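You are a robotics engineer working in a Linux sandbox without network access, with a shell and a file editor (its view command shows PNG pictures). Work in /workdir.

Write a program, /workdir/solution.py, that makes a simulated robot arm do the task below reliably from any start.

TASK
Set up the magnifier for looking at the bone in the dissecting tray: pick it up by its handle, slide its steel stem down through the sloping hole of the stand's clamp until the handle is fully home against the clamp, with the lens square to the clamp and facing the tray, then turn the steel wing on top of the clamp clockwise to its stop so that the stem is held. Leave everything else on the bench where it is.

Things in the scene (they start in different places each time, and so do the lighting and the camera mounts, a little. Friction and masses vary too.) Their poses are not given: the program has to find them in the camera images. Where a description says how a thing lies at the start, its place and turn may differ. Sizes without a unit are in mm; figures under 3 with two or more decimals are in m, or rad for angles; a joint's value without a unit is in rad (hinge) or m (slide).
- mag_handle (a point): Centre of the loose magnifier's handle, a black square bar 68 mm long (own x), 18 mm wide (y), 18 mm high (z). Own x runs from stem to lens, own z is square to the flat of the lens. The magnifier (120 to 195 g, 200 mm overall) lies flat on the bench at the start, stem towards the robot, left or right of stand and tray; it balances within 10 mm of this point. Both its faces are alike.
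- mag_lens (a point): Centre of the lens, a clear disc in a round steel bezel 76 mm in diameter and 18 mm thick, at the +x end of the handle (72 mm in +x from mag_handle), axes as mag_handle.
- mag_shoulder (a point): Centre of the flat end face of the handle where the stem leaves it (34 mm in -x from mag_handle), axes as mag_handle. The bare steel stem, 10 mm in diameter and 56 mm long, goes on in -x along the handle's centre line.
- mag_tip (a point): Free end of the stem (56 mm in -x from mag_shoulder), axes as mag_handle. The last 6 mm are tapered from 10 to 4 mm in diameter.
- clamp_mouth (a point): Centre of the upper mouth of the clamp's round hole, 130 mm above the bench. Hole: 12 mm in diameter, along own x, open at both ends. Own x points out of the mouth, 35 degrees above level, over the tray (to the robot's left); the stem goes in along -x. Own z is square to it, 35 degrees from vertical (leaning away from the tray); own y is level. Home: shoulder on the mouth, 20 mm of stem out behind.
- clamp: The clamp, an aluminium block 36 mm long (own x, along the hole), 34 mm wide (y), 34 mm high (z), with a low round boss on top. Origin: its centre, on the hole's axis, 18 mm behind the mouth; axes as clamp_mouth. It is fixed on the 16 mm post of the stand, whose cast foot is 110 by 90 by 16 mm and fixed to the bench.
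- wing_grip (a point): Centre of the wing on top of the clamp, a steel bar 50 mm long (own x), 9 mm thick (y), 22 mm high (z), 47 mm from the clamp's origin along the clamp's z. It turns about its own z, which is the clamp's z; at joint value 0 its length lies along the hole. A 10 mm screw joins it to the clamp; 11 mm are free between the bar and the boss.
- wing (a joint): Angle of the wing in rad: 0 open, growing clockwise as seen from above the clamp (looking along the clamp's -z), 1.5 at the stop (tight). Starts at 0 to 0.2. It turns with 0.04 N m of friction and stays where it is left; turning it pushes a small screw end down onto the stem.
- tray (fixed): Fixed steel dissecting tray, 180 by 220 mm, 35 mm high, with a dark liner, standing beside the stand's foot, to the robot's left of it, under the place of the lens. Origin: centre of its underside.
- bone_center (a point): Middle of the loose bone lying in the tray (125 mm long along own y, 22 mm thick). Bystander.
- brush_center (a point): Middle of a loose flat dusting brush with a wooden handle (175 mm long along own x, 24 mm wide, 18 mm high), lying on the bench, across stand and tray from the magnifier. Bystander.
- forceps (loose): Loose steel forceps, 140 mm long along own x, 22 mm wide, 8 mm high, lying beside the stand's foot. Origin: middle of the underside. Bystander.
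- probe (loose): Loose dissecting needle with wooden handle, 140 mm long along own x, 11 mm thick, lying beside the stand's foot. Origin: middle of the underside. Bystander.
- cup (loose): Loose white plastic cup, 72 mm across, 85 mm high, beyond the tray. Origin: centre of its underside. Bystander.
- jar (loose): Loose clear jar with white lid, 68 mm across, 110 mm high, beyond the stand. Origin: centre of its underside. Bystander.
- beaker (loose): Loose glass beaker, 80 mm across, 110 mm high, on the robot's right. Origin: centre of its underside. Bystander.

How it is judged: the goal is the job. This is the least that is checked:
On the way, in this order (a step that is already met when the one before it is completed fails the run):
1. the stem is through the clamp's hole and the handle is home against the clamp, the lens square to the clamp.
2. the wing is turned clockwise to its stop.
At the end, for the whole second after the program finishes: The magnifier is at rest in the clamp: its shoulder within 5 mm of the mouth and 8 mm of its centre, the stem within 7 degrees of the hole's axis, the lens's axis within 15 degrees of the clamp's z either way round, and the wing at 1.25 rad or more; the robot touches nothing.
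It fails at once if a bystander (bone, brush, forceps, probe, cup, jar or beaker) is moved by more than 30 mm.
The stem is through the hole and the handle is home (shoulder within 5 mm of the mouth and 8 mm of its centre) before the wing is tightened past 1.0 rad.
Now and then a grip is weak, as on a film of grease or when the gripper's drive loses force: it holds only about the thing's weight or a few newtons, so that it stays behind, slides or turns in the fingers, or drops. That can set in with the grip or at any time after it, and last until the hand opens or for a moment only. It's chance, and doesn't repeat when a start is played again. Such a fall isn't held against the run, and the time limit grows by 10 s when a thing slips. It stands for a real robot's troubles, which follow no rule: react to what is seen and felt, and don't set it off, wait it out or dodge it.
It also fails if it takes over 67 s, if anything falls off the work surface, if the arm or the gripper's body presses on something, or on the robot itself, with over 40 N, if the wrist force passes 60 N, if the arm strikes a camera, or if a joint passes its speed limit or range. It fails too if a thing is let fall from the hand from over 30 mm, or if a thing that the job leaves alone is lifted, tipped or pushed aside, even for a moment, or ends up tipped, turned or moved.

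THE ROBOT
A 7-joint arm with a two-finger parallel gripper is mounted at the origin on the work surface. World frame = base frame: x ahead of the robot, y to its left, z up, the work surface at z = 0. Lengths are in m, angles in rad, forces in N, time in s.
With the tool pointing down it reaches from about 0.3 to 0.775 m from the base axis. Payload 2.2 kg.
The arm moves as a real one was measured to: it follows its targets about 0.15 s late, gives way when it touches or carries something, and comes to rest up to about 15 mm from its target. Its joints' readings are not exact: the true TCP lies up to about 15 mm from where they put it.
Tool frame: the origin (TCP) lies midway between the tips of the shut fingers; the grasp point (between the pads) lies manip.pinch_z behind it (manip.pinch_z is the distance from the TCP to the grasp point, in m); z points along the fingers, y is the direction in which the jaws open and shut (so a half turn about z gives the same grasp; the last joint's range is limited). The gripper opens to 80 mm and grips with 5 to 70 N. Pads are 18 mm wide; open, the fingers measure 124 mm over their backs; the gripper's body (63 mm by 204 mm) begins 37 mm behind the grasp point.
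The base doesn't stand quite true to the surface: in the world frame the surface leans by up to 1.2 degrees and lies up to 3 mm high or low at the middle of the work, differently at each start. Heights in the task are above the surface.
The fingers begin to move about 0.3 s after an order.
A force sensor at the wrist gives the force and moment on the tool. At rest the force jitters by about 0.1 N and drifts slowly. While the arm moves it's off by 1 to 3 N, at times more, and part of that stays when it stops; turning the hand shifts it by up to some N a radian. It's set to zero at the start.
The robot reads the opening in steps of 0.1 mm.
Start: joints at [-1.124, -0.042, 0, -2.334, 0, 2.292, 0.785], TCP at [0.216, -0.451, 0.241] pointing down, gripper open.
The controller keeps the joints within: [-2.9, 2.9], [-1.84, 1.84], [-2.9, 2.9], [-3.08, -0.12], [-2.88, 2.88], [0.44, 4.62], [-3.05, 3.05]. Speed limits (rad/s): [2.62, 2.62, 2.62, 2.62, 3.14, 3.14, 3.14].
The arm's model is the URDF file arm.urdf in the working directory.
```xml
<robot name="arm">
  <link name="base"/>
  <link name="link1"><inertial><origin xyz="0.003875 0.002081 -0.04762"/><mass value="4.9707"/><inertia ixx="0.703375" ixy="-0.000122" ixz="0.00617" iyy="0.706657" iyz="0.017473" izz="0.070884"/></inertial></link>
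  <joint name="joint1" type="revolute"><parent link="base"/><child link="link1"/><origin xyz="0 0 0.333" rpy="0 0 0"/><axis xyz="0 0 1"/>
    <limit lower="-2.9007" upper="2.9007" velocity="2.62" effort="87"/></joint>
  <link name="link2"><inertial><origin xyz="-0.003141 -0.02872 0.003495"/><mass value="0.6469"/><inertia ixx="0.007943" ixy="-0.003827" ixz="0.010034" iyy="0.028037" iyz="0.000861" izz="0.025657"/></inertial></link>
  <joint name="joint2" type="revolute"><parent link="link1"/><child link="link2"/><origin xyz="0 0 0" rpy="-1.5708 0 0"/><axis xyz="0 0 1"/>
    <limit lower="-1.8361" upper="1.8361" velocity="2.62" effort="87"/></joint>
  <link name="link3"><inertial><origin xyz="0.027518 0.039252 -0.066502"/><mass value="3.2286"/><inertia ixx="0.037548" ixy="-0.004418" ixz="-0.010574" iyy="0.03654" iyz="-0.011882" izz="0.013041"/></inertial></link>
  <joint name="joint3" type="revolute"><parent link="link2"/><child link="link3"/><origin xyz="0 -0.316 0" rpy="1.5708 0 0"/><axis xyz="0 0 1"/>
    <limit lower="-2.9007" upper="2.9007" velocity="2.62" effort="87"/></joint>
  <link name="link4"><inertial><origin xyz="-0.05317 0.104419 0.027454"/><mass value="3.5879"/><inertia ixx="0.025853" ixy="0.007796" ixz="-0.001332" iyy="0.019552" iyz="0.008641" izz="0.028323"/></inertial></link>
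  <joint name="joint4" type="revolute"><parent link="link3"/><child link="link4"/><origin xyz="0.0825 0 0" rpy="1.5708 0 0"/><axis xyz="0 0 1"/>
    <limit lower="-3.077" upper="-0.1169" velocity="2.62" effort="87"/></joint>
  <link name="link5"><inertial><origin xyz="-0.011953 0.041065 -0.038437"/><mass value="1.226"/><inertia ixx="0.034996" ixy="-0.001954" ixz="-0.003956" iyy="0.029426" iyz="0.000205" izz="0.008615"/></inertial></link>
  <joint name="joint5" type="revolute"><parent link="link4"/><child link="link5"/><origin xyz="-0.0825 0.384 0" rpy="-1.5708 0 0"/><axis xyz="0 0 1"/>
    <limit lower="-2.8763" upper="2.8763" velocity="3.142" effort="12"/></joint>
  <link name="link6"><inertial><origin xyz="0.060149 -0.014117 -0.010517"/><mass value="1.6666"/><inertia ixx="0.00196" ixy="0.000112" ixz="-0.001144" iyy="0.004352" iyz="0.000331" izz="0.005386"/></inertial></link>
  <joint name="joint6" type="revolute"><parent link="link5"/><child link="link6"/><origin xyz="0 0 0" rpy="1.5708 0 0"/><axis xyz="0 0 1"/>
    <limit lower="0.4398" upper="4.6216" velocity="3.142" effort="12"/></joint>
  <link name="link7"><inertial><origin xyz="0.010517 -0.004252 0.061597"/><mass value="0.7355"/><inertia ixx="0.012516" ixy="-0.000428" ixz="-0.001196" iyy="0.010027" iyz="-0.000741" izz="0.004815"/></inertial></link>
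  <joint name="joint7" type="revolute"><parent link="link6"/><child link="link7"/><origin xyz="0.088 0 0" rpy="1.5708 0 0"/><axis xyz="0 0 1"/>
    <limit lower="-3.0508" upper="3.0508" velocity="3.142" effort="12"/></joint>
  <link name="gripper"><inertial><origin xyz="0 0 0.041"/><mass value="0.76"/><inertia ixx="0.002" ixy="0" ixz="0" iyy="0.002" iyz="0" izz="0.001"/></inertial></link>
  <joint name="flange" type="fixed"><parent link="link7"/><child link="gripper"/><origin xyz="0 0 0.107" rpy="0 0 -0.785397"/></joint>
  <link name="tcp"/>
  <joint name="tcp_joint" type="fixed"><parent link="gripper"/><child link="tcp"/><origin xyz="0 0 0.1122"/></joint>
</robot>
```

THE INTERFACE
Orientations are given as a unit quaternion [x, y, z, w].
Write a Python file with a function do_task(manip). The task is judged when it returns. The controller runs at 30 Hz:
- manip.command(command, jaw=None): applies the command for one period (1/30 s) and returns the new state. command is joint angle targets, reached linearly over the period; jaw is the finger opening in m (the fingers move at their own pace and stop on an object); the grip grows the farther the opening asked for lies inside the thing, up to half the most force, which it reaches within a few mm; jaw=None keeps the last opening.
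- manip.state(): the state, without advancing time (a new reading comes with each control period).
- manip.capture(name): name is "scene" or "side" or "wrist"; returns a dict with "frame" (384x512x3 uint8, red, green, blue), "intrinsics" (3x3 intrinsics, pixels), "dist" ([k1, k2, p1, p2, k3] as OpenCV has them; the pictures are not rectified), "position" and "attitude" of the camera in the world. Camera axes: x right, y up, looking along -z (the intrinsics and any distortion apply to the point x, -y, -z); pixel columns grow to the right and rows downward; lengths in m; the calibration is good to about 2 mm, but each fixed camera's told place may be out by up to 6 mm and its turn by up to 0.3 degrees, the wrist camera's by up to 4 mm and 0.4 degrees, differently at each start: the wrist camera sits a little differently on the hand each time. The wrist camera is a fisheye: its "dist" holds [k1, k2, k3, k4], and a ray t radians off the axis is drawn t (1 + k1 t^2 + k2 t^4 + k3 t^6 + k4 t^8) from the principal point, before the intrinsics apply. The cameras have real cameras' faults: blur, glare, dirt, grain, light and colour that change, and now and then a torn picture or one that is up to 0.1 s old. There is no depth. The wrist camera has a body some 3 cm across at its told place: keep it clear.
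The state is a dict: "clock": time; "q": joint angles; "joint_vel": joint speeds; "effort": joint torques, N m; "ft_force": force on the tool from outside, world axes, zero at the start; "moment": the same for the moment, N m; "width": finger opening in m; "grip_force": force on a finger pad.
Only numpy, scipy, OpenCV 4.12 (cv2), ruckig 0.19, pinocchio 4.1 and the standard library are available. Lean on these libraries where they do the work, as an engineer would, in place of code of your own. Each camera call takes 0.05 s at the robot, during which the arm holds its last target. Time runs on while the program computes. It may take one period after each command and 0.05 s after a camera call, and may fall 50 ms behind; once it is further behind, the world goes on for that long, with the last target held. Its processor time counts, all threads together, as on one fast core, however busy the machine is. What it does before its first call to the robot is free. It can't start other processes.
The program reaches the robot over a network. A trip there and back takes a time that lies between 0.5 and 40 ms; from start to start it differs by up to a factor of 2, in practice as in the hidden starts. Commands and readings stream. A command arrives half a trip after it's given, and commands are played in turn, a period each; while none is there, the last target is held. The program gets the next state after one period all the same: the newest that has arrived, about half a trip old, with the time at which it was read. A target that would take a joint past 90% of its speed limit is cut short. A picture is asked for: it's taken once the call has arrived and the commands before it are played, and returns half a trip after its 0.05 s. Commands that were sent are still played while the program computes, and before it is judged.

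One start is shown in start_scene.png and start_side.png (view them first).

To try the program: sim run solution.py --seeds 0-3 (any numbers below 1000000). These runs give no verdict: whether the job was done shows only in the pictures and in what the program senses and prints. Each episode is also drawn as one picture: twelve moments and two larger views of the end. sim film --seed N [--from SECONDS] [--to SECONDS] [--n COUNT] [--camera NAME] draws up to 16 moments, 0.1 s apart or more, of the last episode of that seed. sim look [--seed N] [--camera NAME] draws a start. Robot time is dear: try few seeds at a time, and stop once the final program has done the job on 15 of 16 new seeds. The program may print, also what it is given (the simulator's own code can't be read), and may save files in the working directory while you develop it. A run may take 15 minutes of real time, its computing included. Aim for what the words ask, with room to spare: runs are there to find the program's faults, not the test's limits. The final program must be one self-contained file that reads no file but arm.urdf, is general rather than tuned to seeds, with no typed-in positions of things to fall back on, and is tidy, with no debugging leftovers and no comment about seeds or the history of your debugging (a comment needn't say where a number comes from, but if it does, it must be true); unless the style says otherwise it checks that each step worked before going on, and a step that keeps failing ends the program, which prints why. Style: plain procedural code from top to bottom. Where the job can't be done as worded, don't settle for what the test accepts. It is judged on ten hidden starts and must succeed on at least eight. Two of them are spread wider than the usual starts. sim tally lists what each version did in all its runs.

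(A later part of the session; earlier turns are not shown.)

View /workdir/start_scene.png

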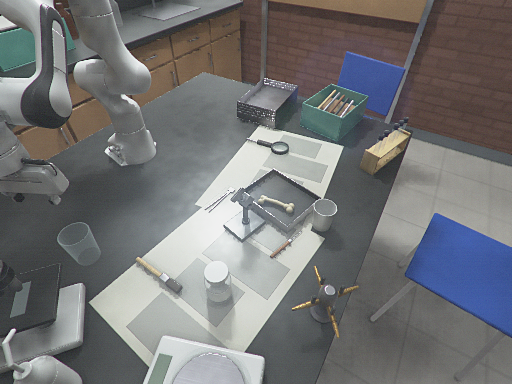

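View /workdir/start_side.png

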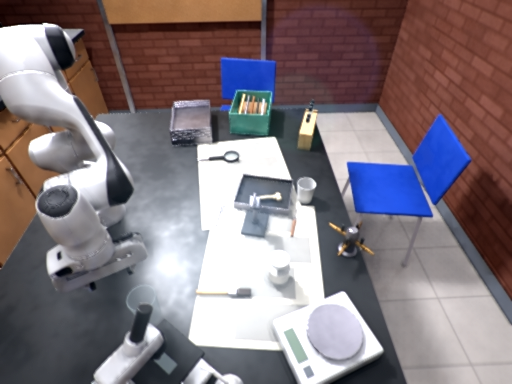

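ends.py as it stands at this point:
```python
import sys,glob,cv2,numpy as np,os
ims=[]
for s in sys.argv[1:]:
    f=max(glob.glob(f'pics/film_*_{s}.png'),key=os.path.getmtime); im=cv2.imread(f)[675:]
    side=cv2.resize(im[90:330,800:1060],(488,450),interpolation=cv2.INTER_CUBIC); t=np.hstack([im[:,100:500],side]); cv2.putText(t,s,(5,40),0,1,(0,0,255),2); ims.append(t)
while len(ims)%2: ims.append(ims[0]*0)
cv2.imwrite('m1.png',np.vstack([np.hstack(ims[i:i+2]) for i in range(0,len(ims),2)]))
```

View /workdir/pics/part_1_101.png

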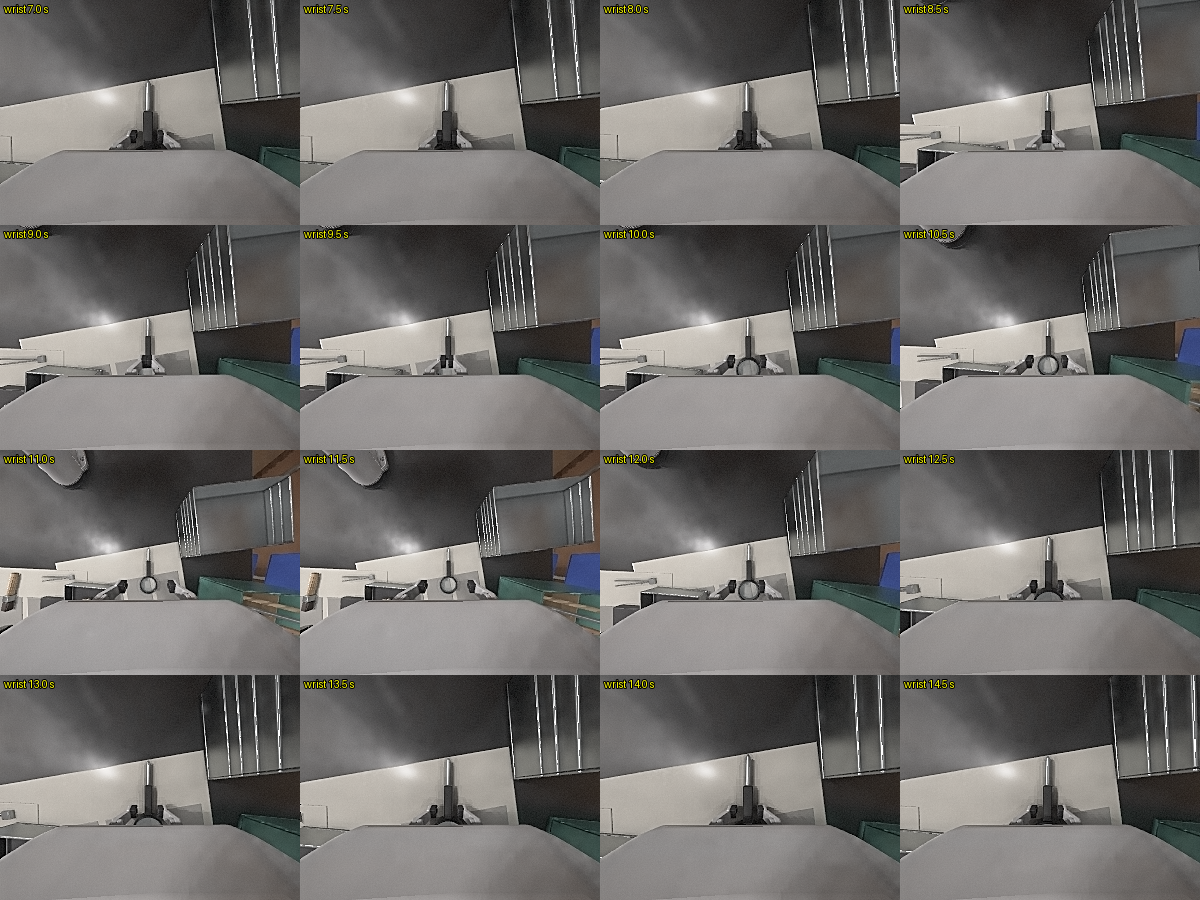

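```bash
cd /workdir && sim run solution.py --seeds 104-109 | grep -v 'drawn\|printed' && python3 ends.py 104 105 106 107 108 109; sim tally | tail -1
```

View /workdir/m1.png

```text
seed 104: ran (35.63 s, 1.29 s of it while the program computed)
  peaks (forces smoothed over 0.04 s; joint_speed as a share of its limit): {'wrist_N': 16.16, 'joint_speed': 0.64}
    The magnifier is home and the wing is tight.
seed 105: ran (35.3 s, 1.31 s of it while the program computed)
  peaks (forces smoothed over 0.04 s; joint_speed as a share of its limit): {'wrist_N': 16.11, 'joint_speed': 0.64}
    The magnifier is home and the wing is tight.
seed 106: ran (42.5 s, 1.26 s of it while the program computed)
  peaks (forces smoothed over 0.04 s; joint_speed as a share of its limit): {'wrist_N': 16.28, 'joint_speed': 0.64}
    The magnifier didn't come up properly.
    The magnifier is home and the wing is tight.
seed 107: ran (35.18 s, 1.29 s of it while the program computed)
  peaks (forces smoothed over 0.04 s; joint_speed as a share of its limit): {'wrist_N': 17.79, 'joint_speed': 0.64}
    The magnifier is home and the wing is tight.
seed 108: ran (35.52 s, 1.12 s of it while the program computed)
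  peaks (forces smoothed over 0.04 s; joint_speed as a share of its limit): {'wrist_N': 16.52, 'joint_speed': 0.64}
    The magnifier is home and the wing is tight.
seed 109: ran (32.42 s, 1.2 s of it while the program computed)
  peaks (forces smoothed over 0.04 s; joint_speed as a share of its limit): {'wrist_N': 15.6, 'joint_speed': 0.64}
    The magnifier is home and the wing is tight.
6 run
version 17, solution.py as it stands: 10 runs, on seeds 100-109; peak wrist force 18 N, highest fall 1 mm, largest shift of a thing to be left alone 0 mm
```

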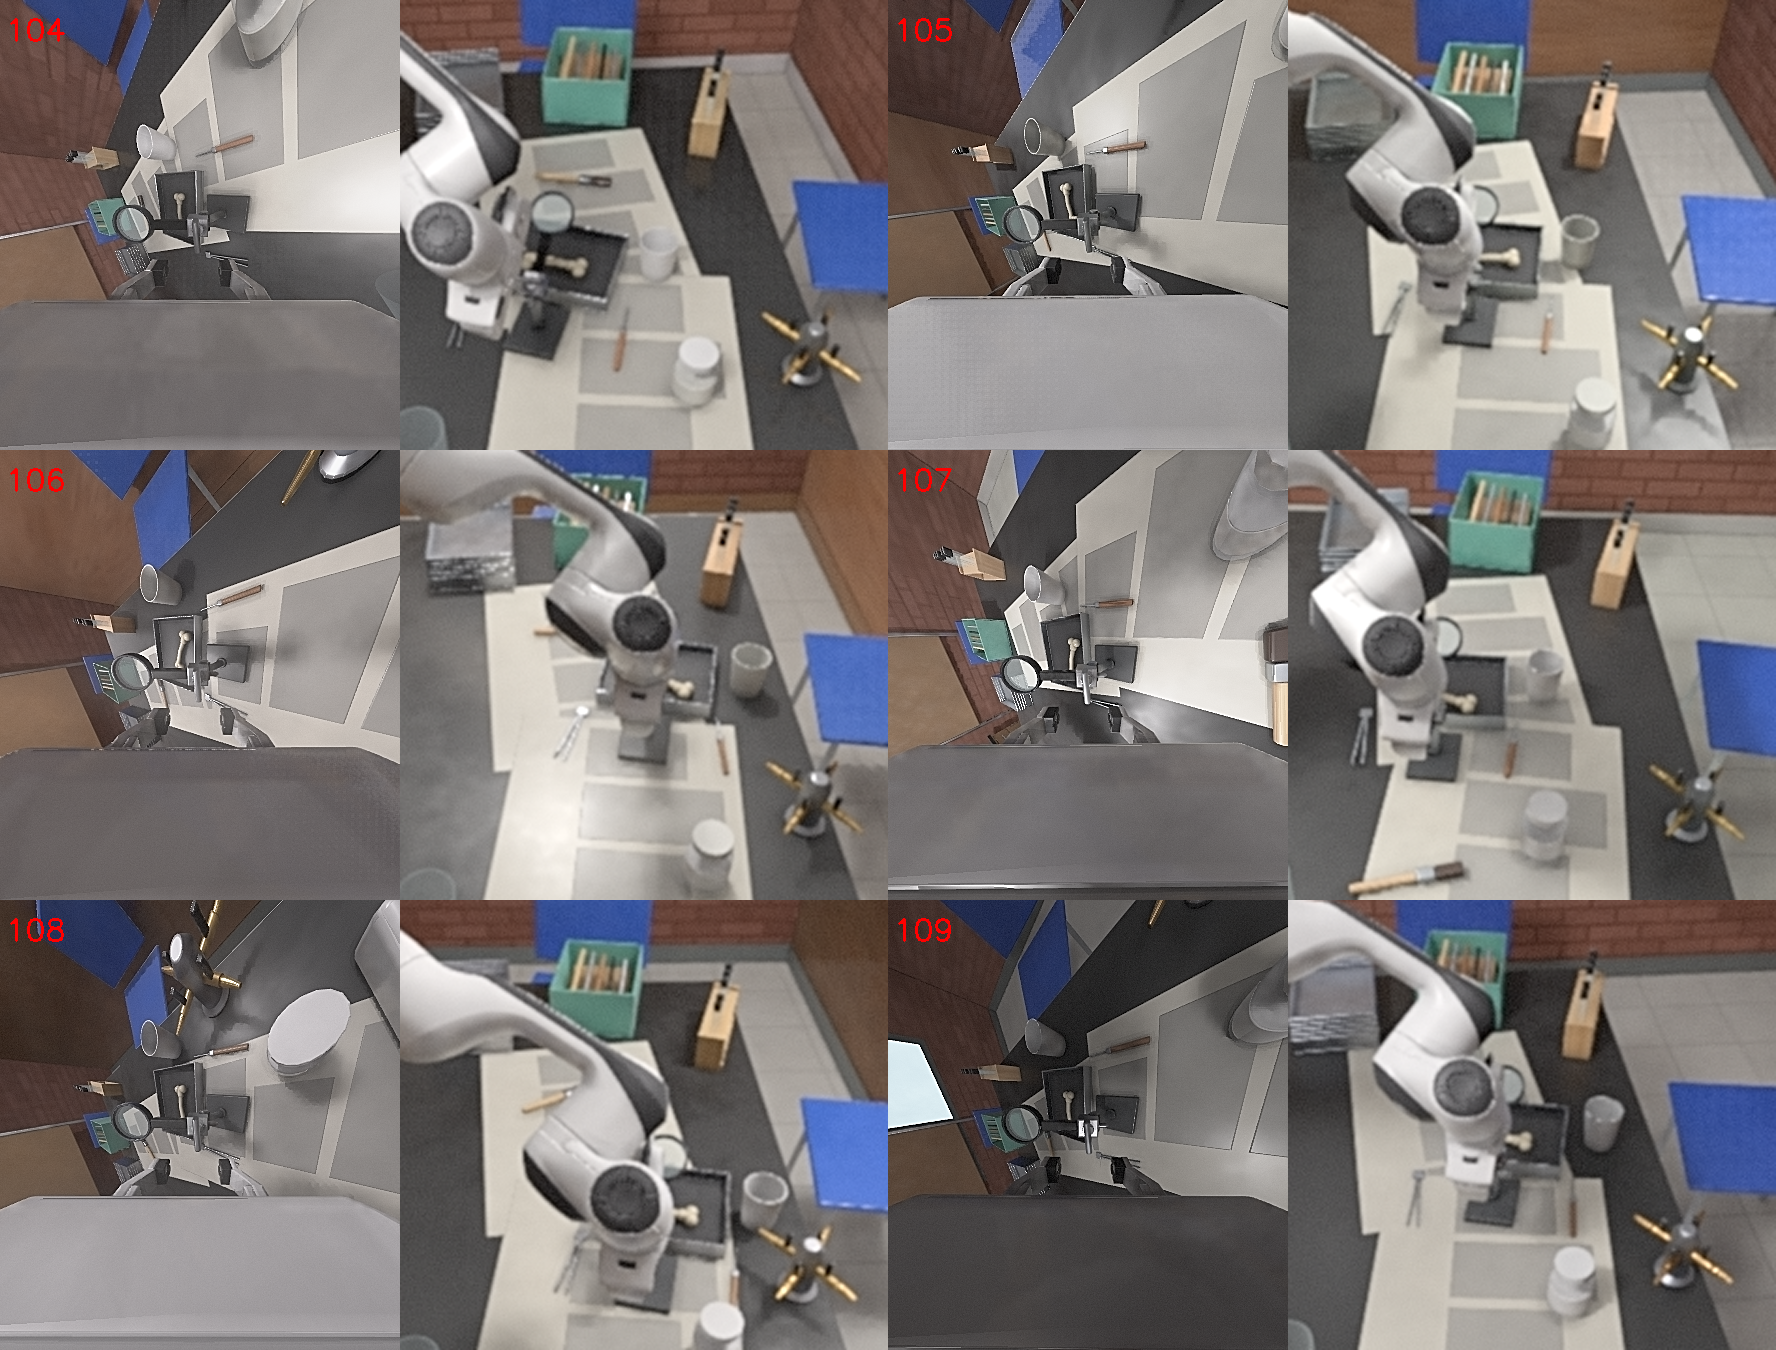

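```bash
cd /workdir && sim film --seed 106 --from 6.5 --to 12 --n 12 --camera wrist; sim run solution.py --seeds 110-115 | grep -v 'drawn\|printed' && python3 ends.py 110 111 112 113 114 115; sim tally | tail -1; cp $(ls -t pics/part_*_106.png | head -1) m2.png
```

View /workdir/m1.png

View /workdir/m2.png

```text
picture: /workdir/pics/part_2_106.png
seed 110: ran (34.6 s, 1.28 s of it while the program computed)
  peaks (forces smoothed over 0.04 s; joint_speed as a share of its limit): {'wrist_N': 16.94, 'joint_speed': 0.64}
    The magnifier is home and the wing is tight.
seed 111: ran (35.46 s, 1.23 s of it while the program computed)
  peaks (forces smoothed over 0.04 s; joint_speed as a share of its limit): {'wrist_N': 16.42, 'joint_speed': 0.64}
    The magnifier is home and the wing is tight.
seed 112: ran (35.92 s, 1.27 s of it while the program computed)
  peaks (forces smoothed over 0.04 s; joint_speed as a share of its limit): {'wrist_N': 17.99, 'joint_speed': 0.64}
    The magnifier is home and the wing is tight.
seed 113: ran (35.69 s, 1.2 s of it while the program computed)
  peaks (forces smoothed over 0.04 s; joint_speed as a share of its limit): {'wrist_N': 16.52, 'joint_speed': 0.64}
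    The magnifier is home and the wing is tight.
seed 114: ran (34.98 s, 1.21 s of it while the program computed)
  peaks (forces smoothed over 0.04 s; joint_speed as a share of its limit): {'wrist_N': 15.44, 'joint_speed': 0.64}
    The magnifier is home and the wing is tight.
seed 115: ran (34.27 s, 1.18 s of it while the program computed)
  peaks (forces smoothed over 0.04 s; joint_speed as a share of its limit): {'wrist_N': 17.75, 'joint_speed': 0.64}
    The magnifier is home and the wing is tight.
6 run
version 17, solution.py as it stands: 16 runs, on seeds 100-115; peak wrist force 18 N, highest fall 1 mm, largest shift of a thing to be left alone 0 mm
```

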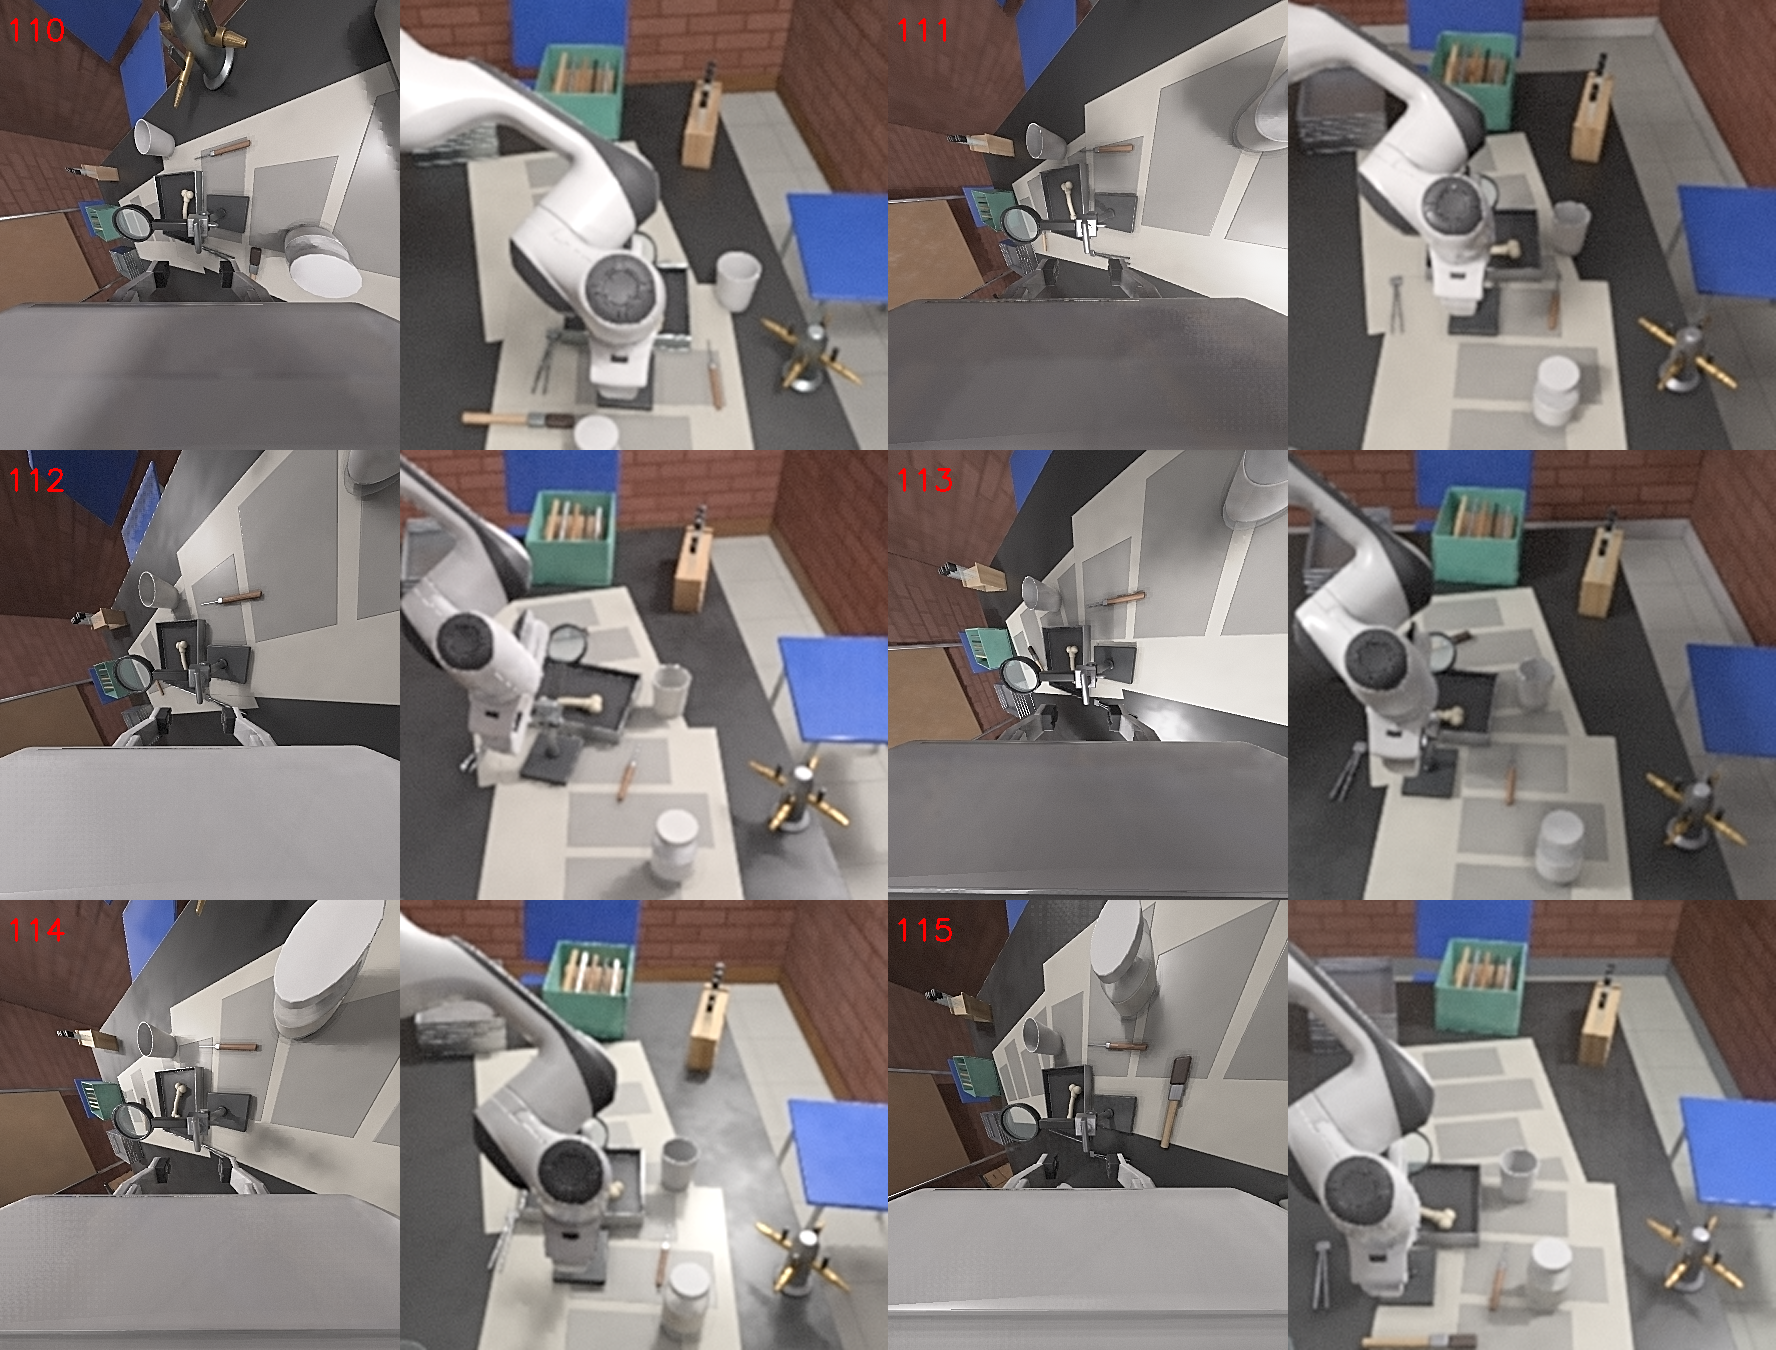

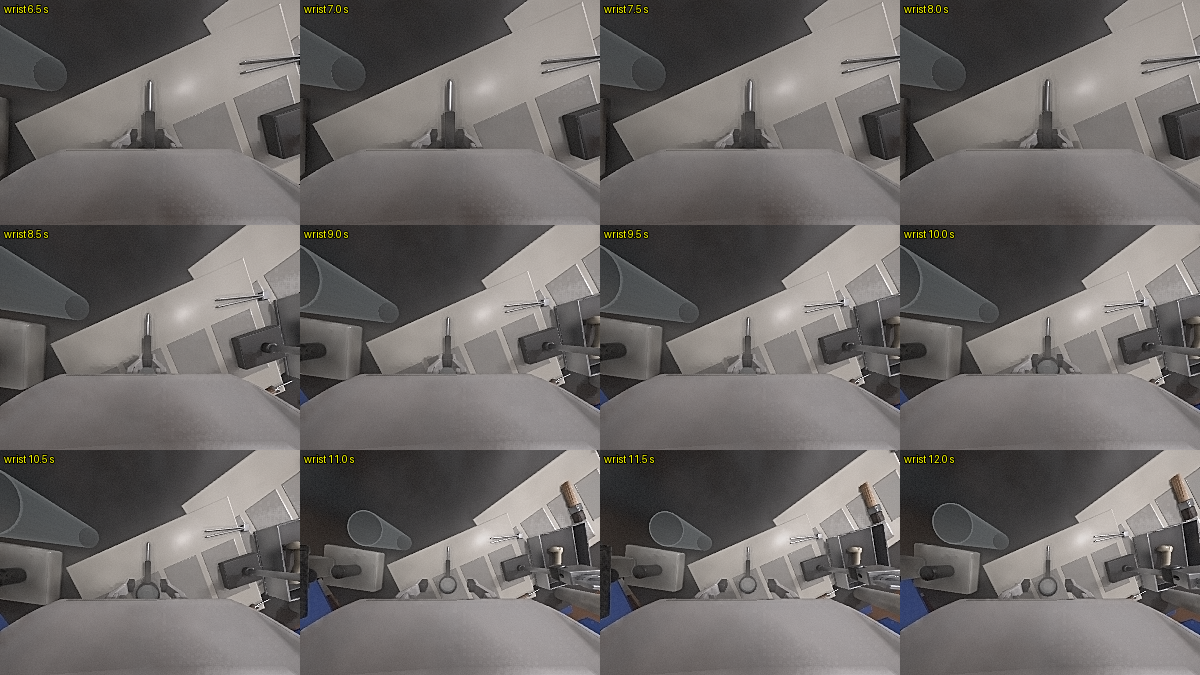

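```bash
cd /workdir && cmp solution.py final_v1.py && python3 -m pyflakes solution.py; grep -n 'open(\|Urdf\|^import\|^from\|pickle' solution.py; sed -n 1,22p solution.py; sim tally | tail -9
```

```text
7:from collections import namedtuple
8:from types import SimpleNamespace
10:import cv2
11:import numpy as np
12:import pinocchio as pin
13:import ruckig
14:from scipy import fft, ndimage
15:from scipy.optimize import least_squares
16:from scipy.spatial.transform import Rotation
483:MODEL = pin.buildModelFromUrdf("arm.urdf")
"""Put the magnifier into the stand's clamp and tighten the wing.

The fixed cameras give the rough places of magnifier and stand. The wrist camera then measures each from close by,
by fitting its known shape to the edges in the picture. The stem goes in and the wing is turned by feel.
The job itself is in the last three sections; do_task at the end lists its steps.
"""
from collections import namedtuple
from types import SimpleNamespace

import cv2
import numpy as np
import pinocchio as pin
import ruckig
from scipy import fft, ndimage
from scipy.optimize import least_squares
from scipy.spatial.transform import Rotation

cv2.setNumThreads(1)
MM = 1e-3
DEG = np.pi / 180


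version 9, inj_b.py: 1 runs, on seeds 21; peak wrist force 7 N, highest fall 172 mm, largest shift of a thing to be left alone 0 mm
version 10, inj_c.py: 1 runs, on seeds 22; peak wrist force 42 N, highest fall 86 mm, largest shift of a thing to be left alone 11 mm
version 11, inj_c.py: 1 runs, on seeds 22; peak wrist force 17 N, highest fall 104 mm, largest shift of a thing to be left alone 4 mm
version 12, inj_d.py: 1 runs, on seeds 23; peak wrist force 17 N, highest fall 0 mm, largest shift of a thing to be left alone 0 mm
version 13, inj_e.py: 1 runs, on seeds 24; peak wrist force 7 N, highest fall 169 mm, largest shift of a thing to be left alone 12 mm
version 14, inj_f.py: 1 runs, on seeds 25; peak wrist force 16 N, highest fall 157 mm, largest shift of a thing to be left alone 0 mm
version 15, inj_g.py: 1 runs, on seeds 26; peak wrist force 17 N, highest fall 89 mm, largest shift of a thing to be left alone 2 mm
version 16, inj_h.py: 1 runs, on seeds 27; peak wrist force 16 N, highest fall 5 mm, largest shift of a thing to be left alone 0 mm
version 17, solution.py as it stands: 16 runs, on seeds 100-115; peak wrist force 18 N, highest fall 1 mm, largest shift of a thing to be left alone 0 mm
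```

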